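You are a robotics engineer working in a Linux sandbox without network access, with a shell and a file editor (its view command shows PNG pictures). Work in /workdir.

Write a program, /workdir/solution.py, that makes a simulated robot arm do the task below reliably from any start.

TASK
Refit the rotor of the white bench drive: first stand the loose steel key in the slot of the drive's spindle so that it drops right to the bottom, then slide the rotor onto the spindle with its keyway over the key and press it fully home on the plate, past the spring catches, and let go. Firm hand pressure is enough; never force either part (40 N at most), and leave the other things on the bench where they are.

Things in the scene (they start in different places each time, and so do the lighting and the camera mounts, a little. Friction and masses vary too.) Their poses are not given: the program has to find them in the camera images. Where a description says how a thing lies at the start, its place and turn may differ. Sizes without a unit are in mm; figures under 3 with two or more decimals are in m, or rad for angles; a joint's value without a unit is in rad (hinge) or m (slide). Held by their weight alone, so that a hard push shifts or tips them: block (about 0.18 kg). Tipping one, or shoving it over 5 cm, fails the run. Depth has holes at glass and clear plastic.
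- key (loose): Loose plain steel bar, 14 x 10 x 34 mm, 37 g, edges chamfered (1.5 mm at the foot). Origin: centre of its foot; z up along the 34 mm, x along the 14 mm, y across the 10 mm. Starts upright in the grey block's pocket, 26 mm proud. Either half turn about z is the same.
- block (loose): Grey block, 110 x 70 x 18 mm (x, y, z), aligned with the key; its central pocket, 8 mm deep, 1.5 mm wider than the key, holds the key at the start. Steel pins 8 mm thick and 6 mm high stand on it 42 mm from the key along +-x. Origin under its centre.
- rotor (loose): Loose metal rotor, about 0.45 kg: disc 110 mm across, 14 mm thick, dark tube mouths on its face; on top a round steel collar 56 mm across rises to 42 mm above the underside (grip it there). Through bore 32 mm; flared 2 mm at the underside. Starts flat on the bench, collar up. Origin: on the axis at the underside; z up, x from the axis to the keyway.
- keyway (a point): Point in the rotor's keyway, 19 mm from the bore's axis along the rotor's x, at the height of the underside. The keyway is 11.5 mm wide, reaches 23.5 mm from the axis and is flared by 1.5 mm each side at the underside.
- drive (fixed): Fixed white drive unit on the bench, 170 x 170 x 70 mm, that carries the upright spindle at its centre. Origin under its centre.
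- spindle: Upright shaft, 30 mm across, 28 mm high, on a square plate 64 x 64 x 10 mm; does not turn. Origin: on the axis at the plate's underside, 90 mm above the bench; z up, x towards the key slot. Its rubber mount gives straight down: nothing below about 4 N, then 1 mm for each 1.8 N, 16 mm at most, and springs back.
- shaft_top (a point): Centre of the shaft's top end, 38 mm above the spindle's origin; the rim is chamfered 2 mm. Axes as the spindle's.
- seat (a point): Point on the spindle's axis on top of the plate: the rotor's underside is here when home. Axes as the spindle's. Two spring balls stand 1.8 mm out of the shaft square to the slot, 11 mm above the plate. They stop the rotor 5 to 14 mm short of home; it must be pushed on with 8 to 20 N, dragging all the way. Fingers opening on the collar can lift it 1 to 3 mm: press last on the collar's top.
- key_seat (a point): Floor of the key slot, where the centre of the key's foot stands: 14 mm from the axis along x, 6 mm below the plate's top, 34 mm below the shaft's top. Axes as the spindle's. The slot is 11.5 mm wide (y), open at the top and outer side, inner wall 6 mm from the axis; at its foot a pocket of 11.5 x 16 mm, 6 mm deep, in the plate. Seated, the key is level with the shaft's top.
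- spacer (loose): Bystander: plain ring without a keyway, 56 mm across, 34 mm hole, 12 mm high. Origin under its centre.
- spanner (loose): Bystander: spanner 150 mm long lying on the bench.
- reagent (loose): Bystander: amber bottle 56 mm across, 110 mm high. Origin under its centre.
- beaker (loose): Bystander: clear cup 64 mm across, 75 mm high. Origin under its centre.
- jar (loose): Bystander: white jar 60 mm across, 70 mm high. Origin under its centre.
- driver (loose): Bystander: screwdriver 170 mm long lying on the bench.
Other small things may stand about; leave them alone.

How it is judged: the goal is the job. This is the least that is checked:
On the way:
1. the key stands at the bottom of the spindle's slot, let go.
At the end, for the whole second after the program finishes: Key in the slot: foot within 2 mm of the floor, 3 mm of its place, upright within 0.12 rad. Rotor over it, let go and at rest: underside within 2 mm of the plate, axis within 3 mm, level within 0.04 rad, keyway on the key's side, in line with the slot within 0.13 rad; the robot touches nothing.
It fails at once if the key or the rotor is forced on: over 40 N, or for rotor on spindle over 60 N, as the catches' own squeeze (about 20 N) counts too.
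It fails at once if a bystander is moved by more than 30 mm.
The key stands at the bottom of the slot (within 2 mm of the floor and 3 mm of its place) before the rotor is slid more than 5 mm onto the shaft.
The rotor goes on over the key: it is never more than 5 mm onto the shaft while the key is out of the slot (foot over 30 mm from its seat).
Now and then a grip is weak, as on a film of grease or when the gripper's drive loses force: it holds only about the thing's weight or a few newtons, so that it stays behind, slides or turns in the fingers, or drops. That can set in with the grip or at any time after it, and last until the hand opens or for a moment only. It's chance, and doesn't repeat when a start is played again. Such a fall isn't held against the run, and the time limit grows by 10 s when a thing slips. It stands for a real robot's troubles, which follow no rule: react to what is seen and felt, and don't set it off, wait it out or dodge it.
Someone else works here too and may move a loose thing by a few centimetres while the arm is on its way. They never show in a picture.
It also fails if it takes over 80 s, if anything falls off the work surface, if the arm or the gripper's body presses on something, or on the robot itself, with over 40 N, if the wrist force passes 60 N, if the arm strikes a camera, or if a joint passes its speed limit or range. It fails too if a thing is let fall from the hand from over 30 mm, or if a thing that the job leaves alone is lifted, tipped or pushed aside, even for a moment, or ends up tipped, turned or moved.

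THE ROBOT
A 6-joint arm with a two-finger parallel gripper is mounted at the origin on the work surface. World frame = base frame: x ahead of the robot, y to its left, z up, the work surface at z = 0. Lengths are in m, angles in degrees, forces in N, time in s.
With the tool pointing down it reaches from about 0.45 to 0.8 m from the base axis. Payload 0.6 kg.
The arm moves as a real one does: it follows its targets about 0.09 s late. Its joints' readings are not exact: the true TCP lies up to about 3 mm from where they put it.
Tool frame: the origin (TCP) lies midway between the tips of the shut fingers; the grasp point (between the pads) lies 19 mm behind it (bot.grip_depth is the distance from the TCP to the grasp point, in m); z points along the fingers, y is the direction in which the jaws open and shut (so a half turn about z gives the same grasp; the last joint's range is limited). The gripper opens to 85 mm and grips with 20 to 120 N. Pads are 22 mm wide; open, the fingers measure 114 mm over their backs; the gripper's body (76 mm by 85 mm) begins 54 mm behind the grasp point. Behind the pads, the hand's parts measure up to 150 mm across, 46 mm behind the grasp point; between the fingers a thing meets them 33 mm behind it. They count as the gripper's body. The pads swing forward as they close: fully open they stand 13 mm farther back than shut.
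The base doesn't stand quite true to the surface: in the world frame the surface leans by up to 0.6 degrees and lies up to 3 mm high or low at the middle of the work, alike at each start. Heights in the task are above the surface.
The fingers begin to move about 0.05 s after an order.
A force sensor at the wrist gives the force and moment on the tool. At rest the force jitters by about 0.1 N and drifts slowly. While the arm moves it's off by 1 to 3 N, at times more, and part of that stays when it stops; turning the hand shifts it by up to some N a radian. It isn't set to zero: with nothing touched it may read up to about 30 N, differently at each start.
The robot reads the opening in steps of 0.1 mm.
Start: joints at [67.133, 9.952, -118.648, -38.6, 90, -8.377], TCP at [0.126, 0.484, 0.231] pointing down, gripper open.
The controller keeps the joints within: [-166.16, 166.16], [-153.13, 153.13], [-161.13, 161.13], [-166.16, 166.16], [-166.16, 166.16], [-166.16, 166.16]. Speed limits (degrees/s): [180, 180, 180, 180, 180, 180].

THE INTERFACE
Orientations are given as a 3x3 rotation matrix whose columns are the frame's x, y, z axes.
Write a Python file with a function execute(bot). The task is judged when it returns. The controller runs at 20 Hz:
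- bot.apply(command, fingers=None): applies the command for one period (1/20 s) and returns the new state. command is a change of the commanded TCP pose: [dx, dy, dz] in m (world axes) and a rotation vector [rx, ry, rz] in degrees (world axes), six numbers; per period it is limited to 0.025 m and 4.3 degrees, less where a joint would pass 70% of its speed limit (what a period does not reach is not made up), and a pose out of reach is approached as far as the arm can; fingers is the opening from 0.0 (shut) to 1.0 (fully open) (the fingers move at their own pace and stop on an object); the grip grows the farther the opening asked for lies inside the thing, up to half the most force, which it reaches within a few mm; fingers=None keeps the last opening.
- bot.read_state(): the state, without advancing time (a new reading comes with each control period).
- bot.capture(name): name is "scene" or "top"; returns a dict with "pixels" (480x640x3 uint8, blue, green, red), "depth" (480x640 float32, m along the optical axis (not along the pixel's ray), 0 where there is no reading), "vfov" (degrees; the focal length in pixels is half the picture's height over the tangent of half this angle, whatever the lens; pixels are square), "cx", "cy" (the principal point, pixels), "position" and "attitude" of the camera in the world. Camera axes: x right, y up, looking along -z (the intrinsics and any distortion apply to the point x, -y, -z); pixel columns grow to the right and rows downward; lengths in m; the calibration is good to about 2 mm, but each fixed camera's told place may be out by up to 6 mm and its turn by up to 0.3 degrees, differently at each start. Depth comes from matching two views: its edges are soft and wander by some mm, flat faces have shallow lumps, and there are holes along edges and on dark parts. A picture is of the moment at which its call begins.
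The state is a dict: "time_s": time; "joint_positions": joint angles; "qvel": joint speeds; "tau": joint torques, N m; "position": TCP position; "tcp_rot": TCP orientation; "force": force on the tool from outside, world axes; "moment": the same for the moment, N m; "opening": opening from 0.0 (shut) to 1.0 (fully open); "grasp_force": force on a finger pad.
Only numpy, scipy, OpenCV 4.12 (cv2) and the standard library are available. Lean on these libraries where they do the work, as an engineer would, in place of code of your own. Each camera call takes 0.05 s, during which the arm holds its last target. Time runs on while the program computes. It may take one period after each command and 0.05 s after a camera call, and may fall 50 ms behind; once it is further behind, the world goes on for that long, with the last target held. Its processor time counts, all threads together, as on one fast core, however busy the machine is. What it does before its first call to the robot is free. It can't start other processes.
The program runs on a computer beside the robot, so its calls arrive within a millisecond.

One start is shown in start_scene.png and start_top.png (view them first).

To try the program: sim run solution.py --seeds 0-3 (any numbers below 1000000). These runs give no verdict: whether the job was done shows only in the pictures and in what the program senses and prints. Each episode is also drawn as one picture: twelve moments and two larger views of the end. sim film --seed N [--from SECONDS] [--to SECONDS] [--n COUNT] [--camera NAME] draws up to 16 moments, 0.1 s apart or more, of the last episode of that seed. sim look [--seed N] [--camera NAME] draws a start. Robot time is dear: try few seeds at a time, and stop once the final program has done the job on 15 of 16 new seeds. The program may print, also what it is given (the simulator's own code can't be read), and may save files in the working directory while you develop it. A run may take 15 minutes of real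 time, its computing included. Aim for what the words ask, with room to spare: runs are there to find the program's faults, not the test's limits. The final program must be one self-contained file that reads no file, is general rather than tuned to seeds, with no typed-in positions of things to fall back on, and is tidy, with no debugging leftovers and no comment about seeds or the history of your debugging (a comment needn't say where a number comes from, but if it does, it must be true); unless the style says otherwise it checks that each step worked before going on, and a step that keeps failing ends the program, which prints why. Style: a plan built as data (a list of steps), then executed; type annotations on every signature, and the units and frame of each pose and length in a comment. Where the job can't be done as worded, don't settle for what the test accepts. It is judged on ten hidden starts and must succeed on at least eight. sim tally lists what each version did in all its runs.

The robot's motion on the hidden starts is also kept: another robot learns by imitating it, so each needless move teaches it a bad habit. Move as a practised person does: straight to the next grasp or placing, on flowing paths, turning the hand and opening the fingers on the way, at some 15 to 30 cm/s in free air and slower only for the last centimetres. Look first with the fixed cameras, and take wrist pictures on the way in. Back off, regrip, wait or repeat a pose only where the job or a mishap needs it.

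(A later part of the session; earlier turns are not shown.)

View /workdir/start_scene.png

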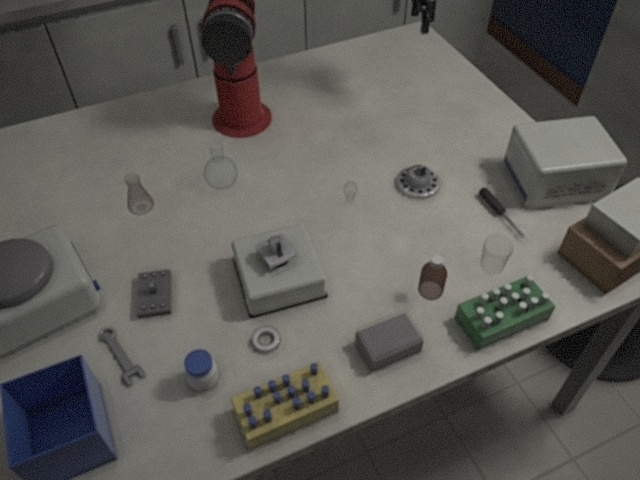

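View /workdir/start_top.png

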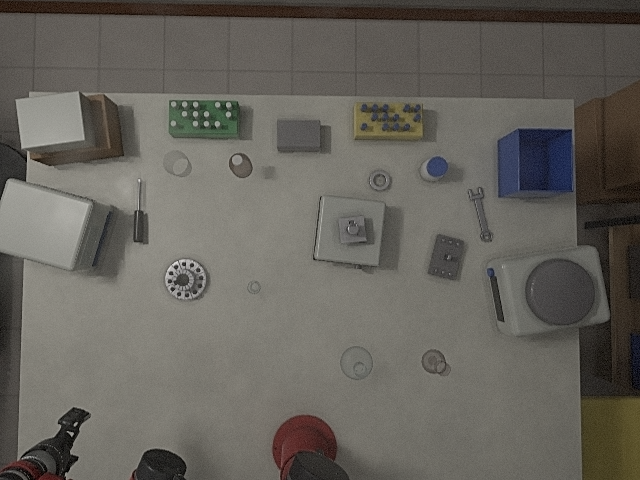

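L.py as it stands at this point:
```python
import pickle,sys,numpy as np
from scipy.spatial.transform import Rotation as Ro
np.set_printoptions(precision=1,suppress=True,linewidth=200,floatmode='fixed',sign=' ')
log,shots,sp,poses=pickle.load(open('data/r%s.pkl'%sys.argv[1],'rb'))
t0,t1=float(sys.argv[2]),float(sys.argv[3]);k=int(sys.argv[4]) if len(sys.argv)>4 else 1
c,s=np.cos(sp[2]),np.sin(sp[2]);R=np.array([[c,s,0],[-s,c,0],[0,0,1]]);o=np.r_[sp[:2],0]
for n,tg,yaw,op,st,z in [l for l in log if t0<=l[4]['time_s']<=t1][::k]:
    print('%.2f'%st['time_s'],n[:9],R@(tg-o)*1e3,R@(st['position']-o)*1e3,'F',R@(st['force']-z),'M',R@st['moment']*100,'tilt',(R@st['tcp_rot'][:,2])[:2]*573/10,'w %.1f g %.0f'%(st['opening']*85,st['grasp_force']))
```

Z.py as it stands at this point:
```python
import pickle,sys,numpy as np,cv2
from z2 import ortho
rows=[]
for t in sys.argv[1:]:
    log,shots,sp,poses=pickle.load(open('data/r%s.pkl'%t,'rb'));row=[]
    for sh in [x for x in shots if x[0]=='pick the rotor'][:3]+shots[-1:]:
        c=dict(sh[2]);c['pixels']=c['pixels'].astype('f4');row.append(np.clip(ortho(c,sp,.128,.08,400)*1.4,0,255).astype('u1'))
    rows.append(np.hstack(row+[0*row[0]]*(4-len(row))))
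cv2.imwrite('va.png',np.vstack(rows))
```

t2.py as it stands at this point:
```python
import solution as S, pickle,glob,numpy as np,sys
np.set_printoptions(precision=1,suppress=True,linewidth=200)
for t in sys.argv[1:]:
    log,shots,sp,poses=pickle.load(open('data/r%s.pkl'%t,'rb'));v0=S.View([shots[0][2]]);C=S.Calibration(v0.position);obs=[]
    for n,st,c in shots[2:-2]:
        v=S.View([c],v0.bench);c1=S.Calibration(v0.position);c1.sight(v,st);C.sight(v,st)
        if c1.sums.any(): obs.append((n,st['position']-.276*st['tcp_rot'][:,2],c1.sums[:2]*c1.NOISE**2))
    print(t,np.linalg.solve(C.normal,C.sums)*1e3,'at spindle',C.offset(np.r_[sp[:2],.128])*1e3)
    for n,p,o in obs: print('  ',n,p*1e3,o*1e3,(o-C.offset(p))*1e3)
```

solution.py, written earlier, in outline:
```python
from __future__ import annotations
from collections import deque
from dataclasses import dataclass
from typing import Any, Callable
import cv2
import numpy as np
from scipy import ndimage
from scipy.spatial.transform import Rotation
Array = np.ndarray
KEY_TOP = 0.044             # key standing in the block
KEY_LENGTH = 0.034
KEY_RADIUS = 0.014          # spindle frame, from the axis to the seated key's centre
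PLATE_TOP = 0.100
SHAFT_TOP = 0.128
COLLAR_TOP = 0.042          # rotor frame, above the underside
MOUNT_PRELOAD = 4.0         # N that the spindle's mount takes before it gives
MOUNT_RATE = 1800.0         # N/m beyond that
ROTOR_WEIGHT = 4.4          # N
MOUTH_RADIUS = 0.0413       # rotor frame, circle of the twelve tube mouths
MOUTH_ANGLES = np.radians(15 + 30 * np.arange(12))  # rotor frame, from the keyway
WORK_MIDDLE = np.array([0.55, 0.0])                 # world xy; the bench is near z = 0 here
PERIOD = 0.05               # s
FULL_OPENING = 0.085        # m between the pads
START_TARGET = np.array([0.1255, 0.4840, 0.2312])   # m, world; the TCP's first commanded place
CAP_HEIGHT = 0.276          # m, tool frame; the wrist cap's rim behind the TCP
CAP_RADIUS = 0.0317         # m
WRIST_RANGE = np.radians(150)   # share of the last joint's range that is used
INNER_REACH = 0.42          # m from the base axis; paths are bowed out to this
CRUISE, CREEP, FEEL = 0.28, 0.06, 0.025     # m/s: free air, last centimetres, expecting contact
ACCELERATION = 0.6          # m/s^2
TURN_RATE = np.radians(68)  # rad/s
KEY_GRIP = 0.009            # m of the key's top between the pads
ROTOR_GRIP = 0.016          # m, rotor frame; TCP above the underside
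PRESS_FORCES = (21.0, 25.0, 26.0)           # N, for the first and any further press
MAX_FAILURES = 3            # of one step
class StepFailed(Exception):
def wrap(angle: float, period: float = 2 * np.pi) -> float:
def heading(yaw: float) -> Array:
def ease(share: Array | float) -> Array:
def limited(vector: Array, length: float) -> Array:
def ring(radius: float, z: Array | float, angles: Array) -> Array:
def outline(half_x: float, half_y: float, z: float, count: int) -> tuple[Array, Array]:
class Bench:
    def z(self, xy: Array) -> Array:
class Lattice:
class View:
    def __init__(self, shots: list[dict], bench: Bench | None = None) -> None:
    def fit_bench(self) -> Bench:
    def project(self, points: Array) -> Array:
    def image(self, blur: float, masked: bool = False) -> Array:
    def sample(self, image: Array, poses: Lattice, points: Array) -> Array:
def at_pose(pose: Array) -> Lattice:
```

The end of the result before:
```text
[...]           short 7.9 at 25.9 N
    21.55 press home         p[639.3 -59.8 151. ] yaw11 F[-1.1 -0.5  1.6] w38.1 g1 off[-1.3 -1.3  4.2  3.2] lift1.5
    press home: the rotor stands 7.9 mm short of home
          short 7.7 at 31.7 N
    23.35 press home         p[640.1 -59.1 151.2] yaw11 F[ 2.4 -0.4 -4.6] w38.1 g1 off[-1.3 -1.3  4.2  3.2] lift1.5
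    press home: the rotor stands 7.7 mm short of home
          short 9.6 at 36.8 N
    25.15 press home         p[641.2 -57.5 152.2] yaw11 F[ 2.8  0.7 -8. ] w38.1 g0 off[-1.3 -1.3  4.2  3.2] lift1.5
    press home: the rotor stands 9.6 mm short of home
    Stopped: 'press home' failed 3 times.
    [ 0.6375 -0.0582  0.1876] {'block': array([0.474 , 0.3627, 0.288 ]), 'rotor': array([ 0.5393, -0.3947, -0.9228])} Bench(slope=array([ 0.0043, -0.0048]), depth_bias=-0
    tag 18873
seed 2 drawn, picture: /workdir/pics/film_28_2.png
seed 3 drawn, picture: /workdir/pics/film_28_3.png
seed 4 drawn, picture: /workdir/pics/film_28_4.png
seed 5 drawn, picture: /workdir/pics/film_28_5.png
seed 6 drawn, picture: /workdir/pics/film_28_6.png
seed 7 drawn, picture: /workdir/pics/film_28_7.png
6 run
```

```bash
cd /workdir; python3 L.py 18873 5 11.6 2 | cut -c1-150; python3 L.py 53361 15.5 19.5 2; python3 Z.py 53361 18873 45601
```

View /workdir/va.png

```text
5.00 enter the [   1.3   80.2  184.4] [ -4.4 104.3 185.5] F [ 0.2  0.9  0.4] M [-12.9  -2.1  -9.2] tilt [ 0.0  0.0] w 7.7 g 60
5.10 enter the [   8.6   46.9  183.0] [   1.6   76.4  184.8] F [-0.5  1.1 -0.1] M [-16.2   1.8  -9.9] tilt [-0.0  0.0] w 7.7 g 60
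5.25 enter the [  14.0   21.4  180.8] [   9.4   40.3  182.7] F [ 0.7  1.3 -0.0] M [-5.0 -3.8 -8.5] tilt [-0.0  0.1] w 7.7 g 60
5.35 enter the [  16.9    7.8  178.4] [  13.6   19.1  180.7] F [-0.3 -3.4 -1.3] M [-35.9  -2.4  -9.5] tilt [-0.0  0.0] w 7.7 g 60
5.45 enter the [  18.5    0.8  175.1] [  16.7    7.3  177.9] F [ 0.4  0.1 -0.3] M [-20.9  -4.7  -9.0] tilt [-0.0  0.0] w 7.7 g 60
5.55 enter the [  18.6    0.1  169.0] [  17.9    1.1  174.0] F [-0.2 -0.9 -0.2] M [-27.2  -1.6  -9.1] tilt [-0.0  0.0] w 7.7 g 60
5.65 enter the [  18.6    0.0  163.3] [  18.9    1.1  168.3] F [-0.2 -0.0 -0.6] M [-17.9  -2.6  -9.6] tilt [ 0.0  0.0] w 7.7 g 60
5.75 enter the [  18.6    0.0  161.1] [  18.3    0.8  162.3] F [-0.4 -0.4 -0.8] M [-21.5  -0.9 -10.4] tilt [-0.1  0.1] w 7.7 g 60
5.85 enter the [  18.6    0.1  158.3] [  18.6    1.1  160.2] F [-0.4  0.1 -0.2] M [-16.8  -2.7  -8.1] tilt [-0.1  0.1] w 7.7 g 60
5.95 enter the [  18.6    0.1  156.5] [  19.1    0.4  158.9] F [-0.4  0.0  0.1] M [-21.6  -1.2  -9.9] tilt [ 0.1 -0.0] w 7.7 g 60
6.05 enter the [  18.6    0.1  154.0] [  18.9    0.5  156.4] F [ 0.2  0.3 -0.1] M [-19.7  -1.4  -9.5] tilt [ 0.0 -0.0] w 7.7 g 60
6.15 enter the [  18.6    0.1  151.5] [  18.8    0.2  153.7] F [ 0.4  0.2  0.1] M [-19.3  -2.9  -9.0] tilt [ 0.0  0.0] w 7.7 g 60
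6.25 enter the [  18.6    0.1  149.0] [  18.7    0.1  151.1] F [-0.1  0.5  0.4] M [-20.4  -3.5  -9.2] tilt [ 0.0  0.0] w 7.7 g 60
6.35 enter the [  18.6    0.1  146.5] [  18.7    0.1  148.6] F [ 0.2 -0.2  0.4] M [-19.7  -2.1  -9.2] tilt [ 0.0  0.0] w 7.7 g 60
6.45 enter the [  18.6    0.1  144.0] [  18.7    0.1  146.1] F [ 0.3  0.1  0.2] M [-20.1  -1.3  -9.5] tilt [ 0.0  0.0] w 7.7 g 60
6.55 enter the [  18.6    0.1  141.5] [  18.7    0.0  143.5] F [ 0.2  0.1  0.2] M [-20.1  -3.2  -8.7] tilt [ 0.0  0.0] w 7.7 g 60
6.65 enter the [  18.6    0.1  139.0] [  18.7    0.0  141.1] F [ 0.6  0.2  0.6] M [-18.6  -1.6  -8.4] tilt [ 0.0  0.0] w 7.7 g 60
6.75 enter the [  18.6    0.1  136.5] [  18.7    0.0  138.6] F [-0.3 -0.3  0.1] M [-21.1  -1.9 -10.1] tilt [ 0.0 -0.0] w 7.7 g 60
6.85 enter the [  18.6    0.1  134.0] [  18.7    0.0  136.1] F [ 0.1 -0.3  0.1] M [-19.5  -1.8 -10.0] tilt [ 0.0 -0.0] w 7.7 g 60
6.95 enter the [  18.6    0.1  131.5] [  18.7    0.0  133.6] F [-0.3  0.2  0.2] M [-19.4  -2.0 -10.0] tilt [ 0.0 -0.0] w 7.7 g 60
7.05 enter the [  18.6    0.1  130.0] [  18.5    0.1  131.1] F [-0.2  0.3  0.3] M [-19.4  -1.7  -9.1] tilt [-0.0  0.0] w 7.7 g 60
7.15 enter the [  18.6    0.1  128.5] [ 19.1  -0.1 130.5] F [-0.4 -0.0  1.8] M [-17.7   1.7  -8.1] tilt [ 0.1 -0.0] w 7.7 g 60
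7.25 enter the [  18.6    0.1  128.4] [ 19.7  -0.3 129.9] F [-0.3  0.3  4.5] M [-13.6   8.2  -8.8] tilt [ 0.2 -0.1] w 7.7 g 62
7.35 enter the [  18.6    0.1  131.5] [ 19.5  -0.3 129.9] F [ 1.7  0.1  3.5] M [-24.1 -26.5  -9.0] tilt [ 0.2 -0.1] w 7.7 g 62
7.45 enter the [ 18.1  -0.1 132.2] [  18.5    0.1  130.8] F [ 2.5 -1.0  0.7] M [-36.8 -50.8  -7.6] tilt [-0.0  0.0] w 7.7 g 61
7.55 enter the [ 19.0  -0.1 132.2] [  17.8    0.0  131.1] F [ 0.4 -0.3  0.8] M [-21.1 -14.2  -8.4] tilt [-0.1  0.0] w 7.7 g 60
7.65 enter the [  19.3    0.4  132.2] [ 18.1  -0.0 131.3] F [ 0.3  0.2 -0.2] M [-19.2  -2.2  -8.7] tilt [-0.1  0.0] w 7.7 g 60
7.75 enter the [  19.3    1.4  132.2] [ 18.4  -0.0 131.7] F [ 0.4 -0.1  0.2] M [-22.7  -2.1  -7.9] tilt [-0.1  0.0] w 7.7 g 60
7.85 enter the [  19.4    2.4  132.2] [  18.5    0.2  131.7] F [ 0.2 -2.0 -0.1] M [-65.8  -1.3  -6.9] tilt [-0.1 -0.1] w 7.7 g 60
7.95 enter the [  19.3    1.2  132.2] [  18.6    0.2  131.8] F [-0.4 -3.5 -0.1] M [-97.7   5.5  -5.8] tilt [-0.1 -0.1] w 7.7 g 60
8.05 enter the [ 19.3  -0.1 132.2] [  18.7    0.2  131.9] F [-0.4 -3.0 -0.0] M [-89.3   5.6  -6.0] tilt [-0.1 -0.1] w 7.7 g 60
8.15 enter the [ 19.2  -1.1 132.2] [  19.4    0.2  132.6] F [-0.3 -1.4 -0.2] M [-57.1   1.0  -8.2] tilt [ 0.0 -0.0] w 7.7 g 60
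8.25 enter the [ 19.2  -2.1 132.2] [  19.8    0.1  132.7] F [ 0.1 -0.0 -0.1] M [-19.8  -2.8  -8.8] tilt [ 0.1  0.1] w 7.7 g 60
8.35 enter the [ 19.2  -3.1 132.2] [ 19.7  -0.9 132.4] F [ 0.4 -0.2 -0.5] M [-19.6  -1.4  -9.8] tilt [ 0.1  0.1] w 7.7 g 60
8.45 enter the [ 19.2  -4.1 132.2] [ 19.7  -1.6 132.3] F [ 0.1  2.1  0.5] M [ 23.5  -0.0 -10.1] tilt [ 0.1  0.2] w 7.7 g 60
8.55 enter the [ 19.3  -2.1 132.2] [ 19.7  -1.7 132.1] F [ 0.5  3.2  0.6] M [ 50.2  -6.9 -13.0] tilt [ 0.1  0.2] w 7.7 g 60
8.65 enter the [ 19.3  -0.1 132.2] [ 19.6  -1.6 132.1] F [ 0.4  1.6  0.2] M [ 10.6  -7.3 -11.7] tilt [-0.0  0.1] w 7.7 g 60
8.75 enter the [  19.3    0.4  132.2] [ 19.0  -1.3 131.6] F [-0.0  0.0 -0.0] M [-21.2  -0.5  -8.3] tilt [-0.1 -0.0] w 7.7 g 60
8.85 enter the [  19.3    0.8  132.2] [ 19.0  -0.7 131.7] F [ 0.2  0.2  0.1] M [-18.9  -1.9  -9.6] tilt [-0.1 -0.1] w 7.7 g 60
8.95 drop the  [  19.3    0.8  132.2] [ 19.2  -0.0 132.1] F [ 0.1 -0.0  0.2] M [-19.3  -1.8  -8.8] tilt [-0.0 -0.1] w 7.7 g 60
9.05 drop the  [  19.3    0.8  132.2] [  19.2    0.1  132.2] F [ 0.4 -0.2 -0.0] M [-28.1  -1.6  -8.3] tilt [-0.0 -0.1] w 7.7 g 60
9.15 drop the  [  19.3    0.8  132.2] [  19.4    0.4  132.3] F [ 0.4 -0.1  0.3] M [-19.0  -3.9  -9.2] tilt [ 0.0 -0.0] w 12.4 g 0
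9.25 drop the  [  19.3    0.8  132.2] [  19.5    0.6  132.5] F [ 0.1  0.1  0.4] M [-19.2  -1.9  -8.5] tilt [ 0.0 -0.0] w 15.0 g 0
9.35 drop the  [  19.3    0.8  132.2] [  19.4    0.7  132.4] F [ 0.2  0.2  0.5] M [-21.3  -4.0 -10.2] tilt [ 0.0 -0.0] w 11.0 g 0
9.45 drop the  [  19.3    0.8  132.2] [  19.5    0.3  132.6] F [-0.3 -1.0  0.7] M [-45.9  -0.2  -7.6] tilt [ 0.0 -0.1] w 5.4 g 59
9.55 drop the  [  19.3    0.8  132.2] [  19.5    0.3  132.6] F [ 0.1 -1.0  1.0] M [-40.1  -3.2  -8.6] tilt [ 0.0 -0.1] w 5.4 g 59
9.65 drop the  [  19.3    0.8  132.2] [  19.5    0.3  132.6] F [-0.0 -1.2  0.8] M [-43.3  -6.6  -8.8] tilt [ 0.0 -0.0] w 8.1 g 17
9.75 drop the  [  19.3    0.8  132.2] [  19.5    0.4  132.6] F [ 0.2 -1.0  0.8] M [-45.6  -3.4  -8.8] tilt [ 0.0 -0.0] w 9.7 g 3
9.85 drop the  [  19.3    0.8  133.7] [  19.4    0.5  132.6] F [ 0.3 -1.3  0.3] M [-47.4  -5.0  -7.7] tilt [ 0.0 -0.0] w 9.7 g 3
9.95 drop the  [  19.3    0.8  135.2] [  19.1    0.6  133.9] F [ 0.1 -1.6  0.8] M [-51.2  -3.6  -8.5] tilt [-0.0 -0.0] w 9.7 g 2
10.05 drop the  [  18.3    0.5  135.2] [  19.2    0.8  135.5] F [ 0.3 -1.1  1.0] M [-44.6  -0.5  -8.8] tilt [ 0.1 -0.0] w 8.9 g 3
10.15 drop the  [  17.3    0.3  135.2] [  19.2    1.3  136.5] F [-0.1 -0.1  1.5] M [-20.4  -2.0  -9.4] tilt [ 0.2  0.0] w 0.0 g 1
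10.25 drop the  [  16.3    0.3  135.2] [  18.2    1.4  136.4] F [ 0.4  0.2  2.5] M [-20.2  -5.2  -9.7] tilt [ 0.1  0.0] w 0.0 g 1
10.35 drop the  [  15.3    0.3  135.2] [  17.1    1.1  136.2] F [ 0.2  0.4  3.6] M [-18.7  -4.9  -9.3] tilt [ 0.1  0.0] w -0.0 g 2
10.45 drop the  [  14.3    0.3  135.2] [  15.8    0.7  136.0] F [ 0.4 -0.0  4.3] M [-17.9  -5.5  -9.9] tilt [ 0.1  0.0] w -0.0 g 2
10.55 drop the  [  13.3    0.3  135.2] [  14.7    0.5  135.9] F [ 0.2 -0.1  4.6] M [-18.8  -7.3  -8.0] tilt [ 0.1  0.0] w -0.0 g 2
10.65 drop the  [  12.3    0.3  135.2] [  13.5    0.4  135.8] F [ 0.3  0.3  4.7] M [-19.2  -6.5  -9.0] tilt [ 0.1 -0.0] w -0.0 g 2
10.75 drop the  [  11.3    0.3  135.2] [  12.5    0.3  135.7] F [ 0.2  0.1  4.6] M [-19.6  -8.3  -8.9] tilt [ 0.1 -0.0] w -0.0 g 2
10.85 drop the  [  10.3    0.3  135.2] [  11.4    0.3  135.6] F [ 0.3  0.5  4.9] M [-19.2  -8.7  -9.5] tilt [ 0.0 -0.0] w -0.0 g 2
10.95 drop the  [  10.3    0.3  135.2] [  10.5    0.2  135.5] F [ 0.3  0.1  4.8] M [-20.1  -5.7  -8.4] tilt [ 0.0 -0.0] w 2.3 g 2
11.05 drop the  [  10.3    0.3  135.2] [  10.4    0.0  135.5] F [ 0.4 -0.4  4.5] M [-27.7  -9.5  -9.7] tilt [ 0.0 -0.0] w 7.4 g 2
11.15 drop the  [  10.3    0.3  135.2] [ 10.2  -1.0 135.6] F [ 0.5 -2.2  4.4] M [-63.3 -11.4  -9.5] tilt [ 0.0 -0.1] w 12.4 g 2
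11.25 drop the  [  10.3    0.3  135.2] [  10.1    0.2  135.1] F [-0.5  0.7  4.0] M [-8.2  1.0 -7.6] tilt [-0.0  0.0] w 15.0 g 2
11.35 drop the  [  10.3    0.3  135.2] [   9.7    1.0  134.2] F [-0.2  0.8  3.3] M [ 1.0 -8.1 -9.2] tilt [-0.1  0.2] w 11.0 g 3
11.45 drop the  [  10.3    0.3  135.2] [  9.4  -0.5 134.3] F [ 0.9 -2.3  1.3] M [-60.4 -16.2  -8.4] tilt [-0.1 -0.0] w 2.5 g 3
11.55 pick the  [  10.3    0.3  136.4] [  9.6  -0.1 134.6] F [ 0.6 -1.7  0.1] M [-69.5 -17.7 -10.7] tilt [-0.1 -0.0] w 2.2 g 4
15.50 thread th [  2.9  -1.2 148.8] [  2.7  -1.0 151.0] F [-0.3  0.1  0.5] M [-18.9  25.6  -8.0] tilt [-0.0 -0.0] w 53.8 g 64
15.60 thread th [  2.9  -1.2 146.3] [  2.8  -1.2 148.3] F [-0.3  0.1  0.6] M [-19.5  24.1  -7.5] tilt [-0.0 -0.0] w 53.8 g 64
15.70 thread th [  2.9  -1.2 143.8] [  4.2  -0.6 147.5] F [ 0.2 -0.4  4.4] M [-25.4  11.1  -8.4] tilt [ 0.2  0.1] w 53.8 g 65
15.80 thread th [  2.9  -1.2 141.3] [  4.6  -0.5 145.5] F [-0.1 -0.4  6.6] M [-30.8   5.3  -8.4] tilt [ 0.3  0.1] w 53.8 g 65
15.90 thread th [  2.9  -1.2 140.6] [  5.1  -0.4 143.7] F [ 0.7 -0.9  9.7] M [-36.9  -6.6  -8.8] tilt [ 0.4  0.2] w 53.8 g 65
16.00 thread th [  2.9  -1.2 144.1] [  4.7  -0.6 143.1] F [ 1.0 -0.5  9.7] M [-27.5 -17.1  -8.7] tilt [ 0.3  0.1] w 53.8 g 65
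16.10 thread th [  2.9  -1.2 148.4] [  3.0  -1.5 144.5] F [ 0.9 -0.6  7.3] M [-24.8 -18.0  -7.8] tilt [ 0.0 -0.0] w 53.8 g 65
16.20 thread th [  2.9  -1.2 150.5] [  2.1  -1.8 147.5] F [ 0.5 -0.5  4.0] M [-24.5  -3.8  -6.4] tilt [-0.2 -0.1] w 53.8 g 65
16.30 thread th [  2.9  -0.1 150.5] [  1.2  -1.9 148.1] F [-0.0 -0.3  1.8] M [-20.9  17.9  -8.7] tilt [-0.3 -0.1] w 53.8 g 65
16.40 thread th [   2.9    1.5  150.5] [  1.3  -1.1 148.4] F [-0.3 -0.4  0.2] M [-23.9  26.7  -9.6] tilt [-0.4 -0.1] w 53.8 g 64
16.50 thread th [   2.9    1.8  149.3] [   2.0    1.1  149.6] F [-0.1  0.4  0.8] M [-17.6  24.5  -8.0] tilt [-0.2 -0.0] w 53.8 g 64
16.60 thread th [   2.9    1.8  146.8] [   2.5    1.7  148.6] F [ 0.2 -0.4  0.3] M [-20.8  25.9  -8.2] tilt [-0.1 -0.0] w 53.8 g 64
16.70 thread th [   2.9    1.8  144.3] [   4.0    2.4  147.8] F [-0.0 -0.3  4.7] M [-31.9  31.4  -8.6] tilt [ 0.2  0.1] w 53.8 g 65
16.80 thread th [   2.9    1.8  141.8] [   4.4    2.6  145.9] F [-1.1 -0.7  7.7] M [-42.1  42.9 -10.4] tilt [ 0.3  0.1] w 53.8 g 65
16.90 thread th [   2.9    1.8  143.5] [   4.4    2.7  144.2] F [-0.5 -0.0  9.1] M [-24.7  27.3  -9.4] tilt [ 0.2  0.2] w 53.8 g 65
17.00 thread th [   2.9    1.8  147.1] [   4.0    2.3  145.1] F [ 0.6  0.7  8.4] M [-17.5   4.3  -7.3] tilt [ 0.2  0.1] w 53.8 g 65
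17.10 thread th [   2.9    1.8  150.0] [   2.5    1.5  146.7] F [ 0.4  0.1  4.9] M [-19.5   4.5  -5.5] tilt [-0.1 -0.1] w 53.8 g 65
17.20 thread th [   2.9    1.2  150.5] [   1.6    1.0  148.1] F [-0.3  0.2  2.2] M [-15.1  20.5  -8.1] tilt [-0.3 -0.1] w 53.8 g 64
17.30 thread th [  2.9  -2.1 150.5] [   1.3    0.5  148.6] F [-0.2  0.9  0.4] M [-12.7  24.3  -8.6] tilt [-0.3 -0.1] w 53.8 g 64
17.40 thread th [  2.9  -4.2 150.5] [  1.6  -2.7 148.9] F [ 0.1 -0.4  0.3] M [-23.7  23.6  -8.1] tilt [-0.3 -0.1] w 53.8 g 64
17.50 thread th [  2.9  -4.2 148.0] [  2.4  -4.2 149.4] F [ 0.2  0.1  0.5] M [-20.0  23.5  -8.2] tilt [-0.1 -0.1] w 53.8 g 64
17.60 thread th [  2.9  -4.2 145.5] [  3.1  -3.9 148.5] F [ 0.4  0.1  0.8] M [-16.9  23.3  -8.0] tilt [ 0.1  0.0] w 53.8 g 64
17.70 thread th [  2.9  -4.2 143.0] [  4.1  -3.5 147.1] F [ 0.3  0.3  4.4] M [-19.1   9.1  -8.7] tilt [ 0.2  0.1] w 53.8 g 65
17.80 thread th [  2.9  -4.2 140.5] [  4.8  -3.2 145.2] F [ 0.4 -0.1  7.2] M [-19.8  -0.2  -8.1] tilt [ 0.4  0.2] w 53.8 g 65
17.90 thread th [  2.9  -4.2 142.5] [  4.8  -3.4 143.5] F [ 0.6  0.2  8.2] M [-18.2 -13.7  -8.8] tilt [ 0.3  0.2] w 53.8 g 65
18.00 thread th [  2.9  -4.2 146.6] [  3.9  -3.9 144.1] F [ 0.7  0.3  8.3] M [-14.8 -10.4  -7.4] tilt [ 0.2  0.1] w 53.8 g 65
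18.10 thread th [  2.9  -4.2 150.0] [  2.4  -4.6 146.3] F [ 1.0  0.0  5.4] M [-11.7  -6.7  -8.0] tilt [-0.1 -0.1] w 53.8 g 65
18.20 thread th [  3.3  -3.9 150.5] [  1.4  -4.9 148.1] F [-0.1  0.1  2.0] M [-13.4  23.5  -8.4] tilt [-0.3 -0.1] w 53.8 g 64
18.30 thread th [  5.5  -2.2 150.5] [  1.9  -4.8 148.2] F [-0.6 -1.3 -0.6] M [-27.7  29.1  -7.7] tilt [-0.3 -0.2] w 53.8 g 64
18.40 thread th [  6.9  -1.2 150.5] [  5.0  -2.9 149.4] F [-0.2 -0.4  0.5] M [-19.9  22.3  -7.6] tilt [-0.2 -0.1] w 53.8 g 64
18.50 thread th [  6.9  -1.2 148.0] [  6.9  -1.7 149.9] F [-0.1  0.1  1.1] M [-16.4  20.3  -9.1] tilt [-0.1 -0.0] w 53.8 g 64
18.60 thread th [  6.9  -1.2 145.5] [  6.8  -1.5 147.2] F [-0.4 -0.1 -0.0] M [-20.3  24.8  -8.1] tilt [-0.1 -0.1] w 53.8 g 64
18.70 thread th [  6.9  -1.2 143.0] [  7.4  -1.5 145.2] F [-0.8 -2.0  2.6] M [-63.1  29.8  -8.5] tilt [ 0.0 -0.1] w 53.8 g 65
18.80 thread th [  6.6  -2.0 140.5] [  7.9  -1.8 143.5] F [-1.5 -4.1  5.9] M [-113.7   61.7   -8.7] tilt [ 0.2 -0.1] w 53.8 g 65
18.90 thread th [  6.4  -2.5 139.9] [  7.7  -2.4 141.6] F [-1.5 -5.2  8.0] M [-130.1   56.1   -6.8] tilt [ 0.2 -0.1] w 53.8 g 65
19.00 thread th [  6.9  -1.3 143.7] [  6.1  -3.4 139.0] F [ 3.3 -2.5 -1.1] M [-74.2 -51.9  -8.9] tilt [-0.1 -0.2] w 53.8 g 64
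19.10 thread th [  6.9  -1.2 148.3] [  6.4  -3.0 142.2] F [ 3.1 -2.7 -1.0] M [-79.0 -37.7  -8.2] tilt [-0.2 -0.2] w 53.8 g 64
19.20 thread th [  6.9  -1.2 150.5] [  6.0  -0.2 148.1] F [-0.3  0.5  0.8] M [-9.8 29.8 -8.2] tilt [-0.2  0.2] w 53.8 g 64
19.30 thread th [  4.1  -1.2 150.5] [  6.5  -0.1 151.1] F [ 0.9 -0.5  0.6] M [-25.0  18.3  -8.8] tilt [ 0.0  0.2] w 53.8 g 64
19.40 thread th [ -0.2  -1.2 150.5] [  2.9  -0.6 150.6] F [-0.2 -0.2  0.4] M [-19.8  23.9  -7.7] tilt [-0.1  0.1] w 53.8 g 64
19.50 thread th [ -1.2  -1.2 149.3] [ -1.3  -0.7 150.0] F [-0.9 -0.3  0.2] M [-20.4  35.4  -7.3] tilt [-0.2  0.0] w 53.8 g 64
```

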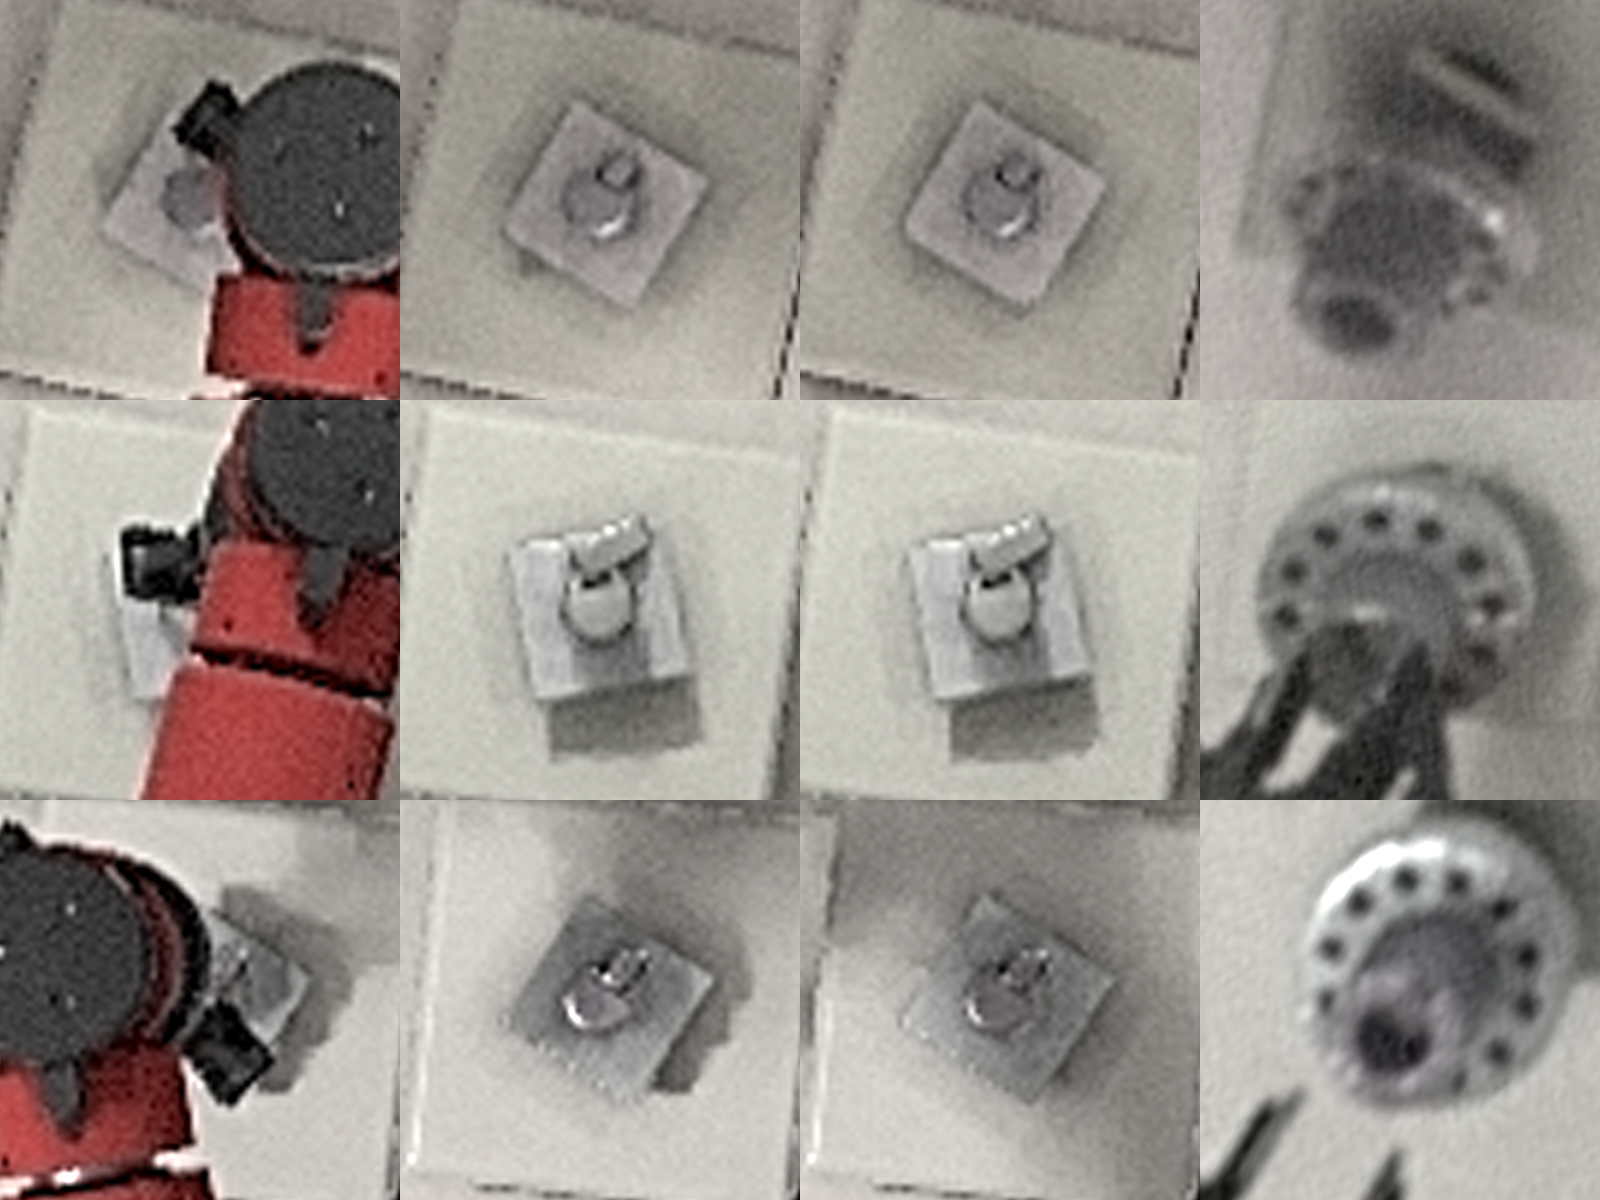

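```bash
cd /workdir; cat > t2.py <<'E'
import solution as S, pickle,glob,numpy as np,sys,cv2
from solution import *
np.set_printoptions(precision=1,suppress=True,linewidth=200)
def fit(view,st,arc):
    centre=st["position"]-CAP_HEIGHT*st["tcp_rot"][:,2];away=centre-view.position
    angles=np.arctan2(away[1],away[0])+np.radians(np.linspace(-arc,arc,40));z=centre[2]-view.bench.z(centre[:2])
    red=cv2.GaussianBlur(view.pixels[...,2],(0,0),.6)
    def score(p): return np.sqrt(np.maximum(view.sample(red,p,ring(CAP_RADIUS+.0015,z,angles))-view.sample(red,p,ring(CAP_RADIUS-.0015,z,angles)),0)).mean(1)
    p=best_pose(score,np.r_[centre[:2],0],.018,.002,levels=5);u=away[:2]/np.hypot(*away[:2])
    return centre,p[:2]-centre[:2],np.hypot(*away[:2])/-away[2],np.array([u,[-u[1],u[0]]]),score(at_pose(p))[0]
out=[]
for fn in sorted(glob.glob('data/r*')):
    log,shots,sp,poses=pickle.load(open(fn,'rb'));v0=S.View([shots[0][2]]);C=S.Calibration(v0.position);V=[(n,st,S.View([c],v0.bench)) for n,st,c in shots[2:-1]]
    for n,st,v in V: C.sight(v,st)
    for n,st,v in V:
        r=[]
        for arc in(85,65,50):
            c,o,sl,U,sc=fit(v,st,arc);r+=list(U@(o-C.offset(c))*1e3)+[sc]
        out.append([sl*100]+r)
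    def key(v):
        I=v.image(.5);f=lambda xs:v.sample(I,at_pose(sp),np.array([(x,y,.128) for x in xs for y in(-.002,0,.002)])).mean()
        return np.array([f([.009,.011]),f([.012,.014]),f([.016,.018])])-f([-.006,-.003,0])
    print(fn,np.linalg.solve(C.normal,C.sums)*1e3,key(v0)*10,[key(v)*10 for n,st,v in V if n=='pick the rotor'][-2:])
out=np.array(sorted(out));print(out[out[:,0]<22]);print(out[out[:,0]>22].std(0))
E
python3 t2.py
```

```text
data/r11879.pkl [ 3.6  1.9  0.  -1.9] [-8.2 -7.3 -6.4] [array([ 0.8,  0.5, -0.1], dtype=float32), array([ 0.6,  0.2, -0.6], dtype=float32)]
data/r14338.pkl [-2.4 -0.   1.9  1.8] [-4.8 -4.  -4.4] [array([2. , 1.3, 0.6], dtype=float32), array([1.8, 0.8, 0.2], dtype=float32)]
data/r18873.pkl [-1.2 -1.3  4.2  3.3] [-3.6 -4.2 -2.9] [array([-5., -2., -1.], dtype=float32), array([-4.9, -2. , -1.1], dtype=float32)]
data/r27882.pkl [-6.5  6.5  4.7  0.7] [-9.4 -7.7 -8.2] [array([ 0.6, -0.4, -0.8], dtype=float32), array([ 0.6, -0.2, -0.8], dtype=float32)]
data/r40534.pkl [ 2.6  0.4 -4.4 -1.5] [-6.1 -7.1 -4.6] [array([ 0.7, -0.2, -0.1], dtype=float32), array([ 0.4, -0.4, -0.2], dtype=float32)]
data/r45601.pkl [-1.4  0.8  5.6 -3.2] [-10.5 -10.5 -10. ] [array([ 1.5,  0.1, -0.5], dtype=float32), array([-0. , -0.9, -0.6], dtype=float32)]
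data/r53361.pkl [-2.4  3.6  8.8 -2.8] [-9.3 -7.8 -7.5] [array([-0.4,  0. , -0.3], dtype=float32), array([-0.8, -0.4, -0.9], dtype=float32)]
data/r81349.pkl [-0.2 -2.7 -0.8  1.2] [-4.2 -4.9 -2.7] [array([1.7, 1.9, 1.5], dtype=float32), array([1.9, 1.9, 1.6], dtype=float32)]
[[  3.9   0.    0.7   6.3   0.3  -0.3   7.   -0.2  -1.5   6.8]
 [  4.1  -4.   -1.9   5.1  -4.1  -2.2   5.2  -4.   -1.7   5.3]
 [  4.2   0.8  -1.8   6.7   0.8  -2.1   7.7   0.6  -1.6   8.2]
 [  5.2   0.2   0.7   7.3   0.2   0.4   7.8   0.    0.2   7.9]
 [  5.4   0.8   0.1   5.7   0.7  -0.2   5.3   1.5  -1.4   4.9]
 [  6.5  -3.4  -0.    4.7  10.3 -11.7   5.   10.3 -11.8   6.3]
 [  6.8   0.6  -0.3   7.8   0.4  -0.5   7.6   0.4  -0.2   7.9]
 [  7.4  -1.9  -2.6   7.7  -0.9  -0.8   8.   -1.6  -2.6   7.9]
 [  7.5   0.7   0.1   5.2   0.7  -0.1   6.5   0.5   0.4   7.6]
 [  7.9  -1.5  -2.    7.5  -1.5  -2.2   8.1  -0.1  -0.3   8.8]
 [  9.2  -0.1  -1.5   7.7  -0.3  -2.1   7.6  -0.3  -2.9   8. ]
 [  9.3   3.1   1.7   4.5  -0.6   5.5   4.5   7.5 -11.9   4.6]
 [  9.5   0.4   0.4   8.6   0.2   0.8   8.9   0.2   0.4   8.9]
 [ 10.4  -0.   -0.7   6.3   0.   -0.4   6.7  -0.1  -0.4   7.5]
 [ 10.5   0.   -0.1   7.2   0.   -0.1   7.4   0.   -0.1   6.7]
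 [ 11.2   0.2   0.2   7.7  -0.    0.2   7.3   0.3   0.7   7.6]
 [ 11.7   0.8  -0.5   5.8   0.9   0.    6.1   3.2  -4.9   7.1]
 [ 12.3   0.7   0.3   8.2   0.7   0.3   9.2   0.6   0.6   9.9]
 [ 12.4   4.8   2.6   6.1   4.5   2.6   6.3   4.8   3.4   6.4]
 [ 12.4   0.    0.2   9.1  -0.   -0.1   9.8   0.1  -0.2  10.3]
 [ 12.6   0.2  -0.3   7.6   0.3   0.3   8.7   0.3   0.4   9.7]
 [ 14.1   0.4  -0.3   8.4   0.3  -0.1   8.1   0.3  -0.    7.5]
 [ 14.7  -0.5   0.7   6.5  -0.5   0.7   7.   -0.4   0.9   7.5]
 [ 15.   -0.9  -0.5   7.8  -0.9  -0.7   8.9  -0.9  -0.8   9. ]
 [ 15.    1.5  -1.2   7.9   1.5  -1.6   7.6   1.6  -1.9   7.7]
 [ 15.3  -0.3   0.    7.3  -0.4  -0.1   8.2  -0.2   0.6   9. ]
 [ 16.    2.6  -0.7   7.   -1.3   2.1   7.2  -1.2   3.1   7.2]
 [ 16.4   0.5  -0.5   9.3   0.4  -0.5   9.6   0.4  -0.5   9.7]
 [ 16.5   0.    0.3   5.7   0.1   0.7   6.2  -2.1  -4.4   6.8]
 [ 16.8   0.1   0.5   8.7   0.    0.4   9.1   0.    0.6   9.3]
 [ 17.6   0.5  -0.5   8.8   0.7  -0.1   9.2   0.7   0.1  10. ]
 [ 17.7   0.9  -0.5   9.9   1.   -0.4  10.    0.8  -0.4   9.9]
 [ 17.9  -1.1  -0.3   9.9  -1.   -0.2   9.9  -1.2  -0.2  10. ]
 [ 18.2   0.1   0.5   8.3  -0.1   0.3   8.9  -0.1   0.4   8.9]
 [ 18.3  -0.1  -0.3   9.7  -0.1  -0.4  10.4   0.   -0.1  10.6]
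 [ 18.4  -0.2  -0.3   9.   -0.2  -0.3   9.1  -0.2  -0.3   9.1]
 [ 18.5  -0.2  -0.2   7.9  -0.1  -0.1   8.5  -0.3  -0.    8.9]
 [ 19.1  -0.2   0.    8.6  -0.4  -0.    9.   -0.3   0.1   9.2]
 [ 19.6   0.2   0.   10.7   0.2   0.2  10.9   0.2   0.2  11. ]
 [ 19.7   0.2   0.   10.7   0.2   0.   10.9   0.2   0.2  11. ]
 [ 21.   -0.4   0.3   8.2  -0.4   0.3   7.5  -0.6   0.1   6.8]
 [ 21.    0.2  -0.1   8.8   0.2   0.    9.4   0.2  -0.1   9.5]
 [ 21.    0.1  -0.8   9.3   0.1  -0.5  10.1   0.1  -0.5  10.5]
 [ 21.4  -0.2   0.2   9.2  -0.3   0.3   9.6  -0.2   0.4   9.8]
 [ 21.4   0.7  -1.    9.2   0.7  -0.8   9.2   0.6  -0.9   9. ]]
[12.4  0.3  0.2  1.1  0.4  0.3  1.3  0.5  0.5  1.4]
```

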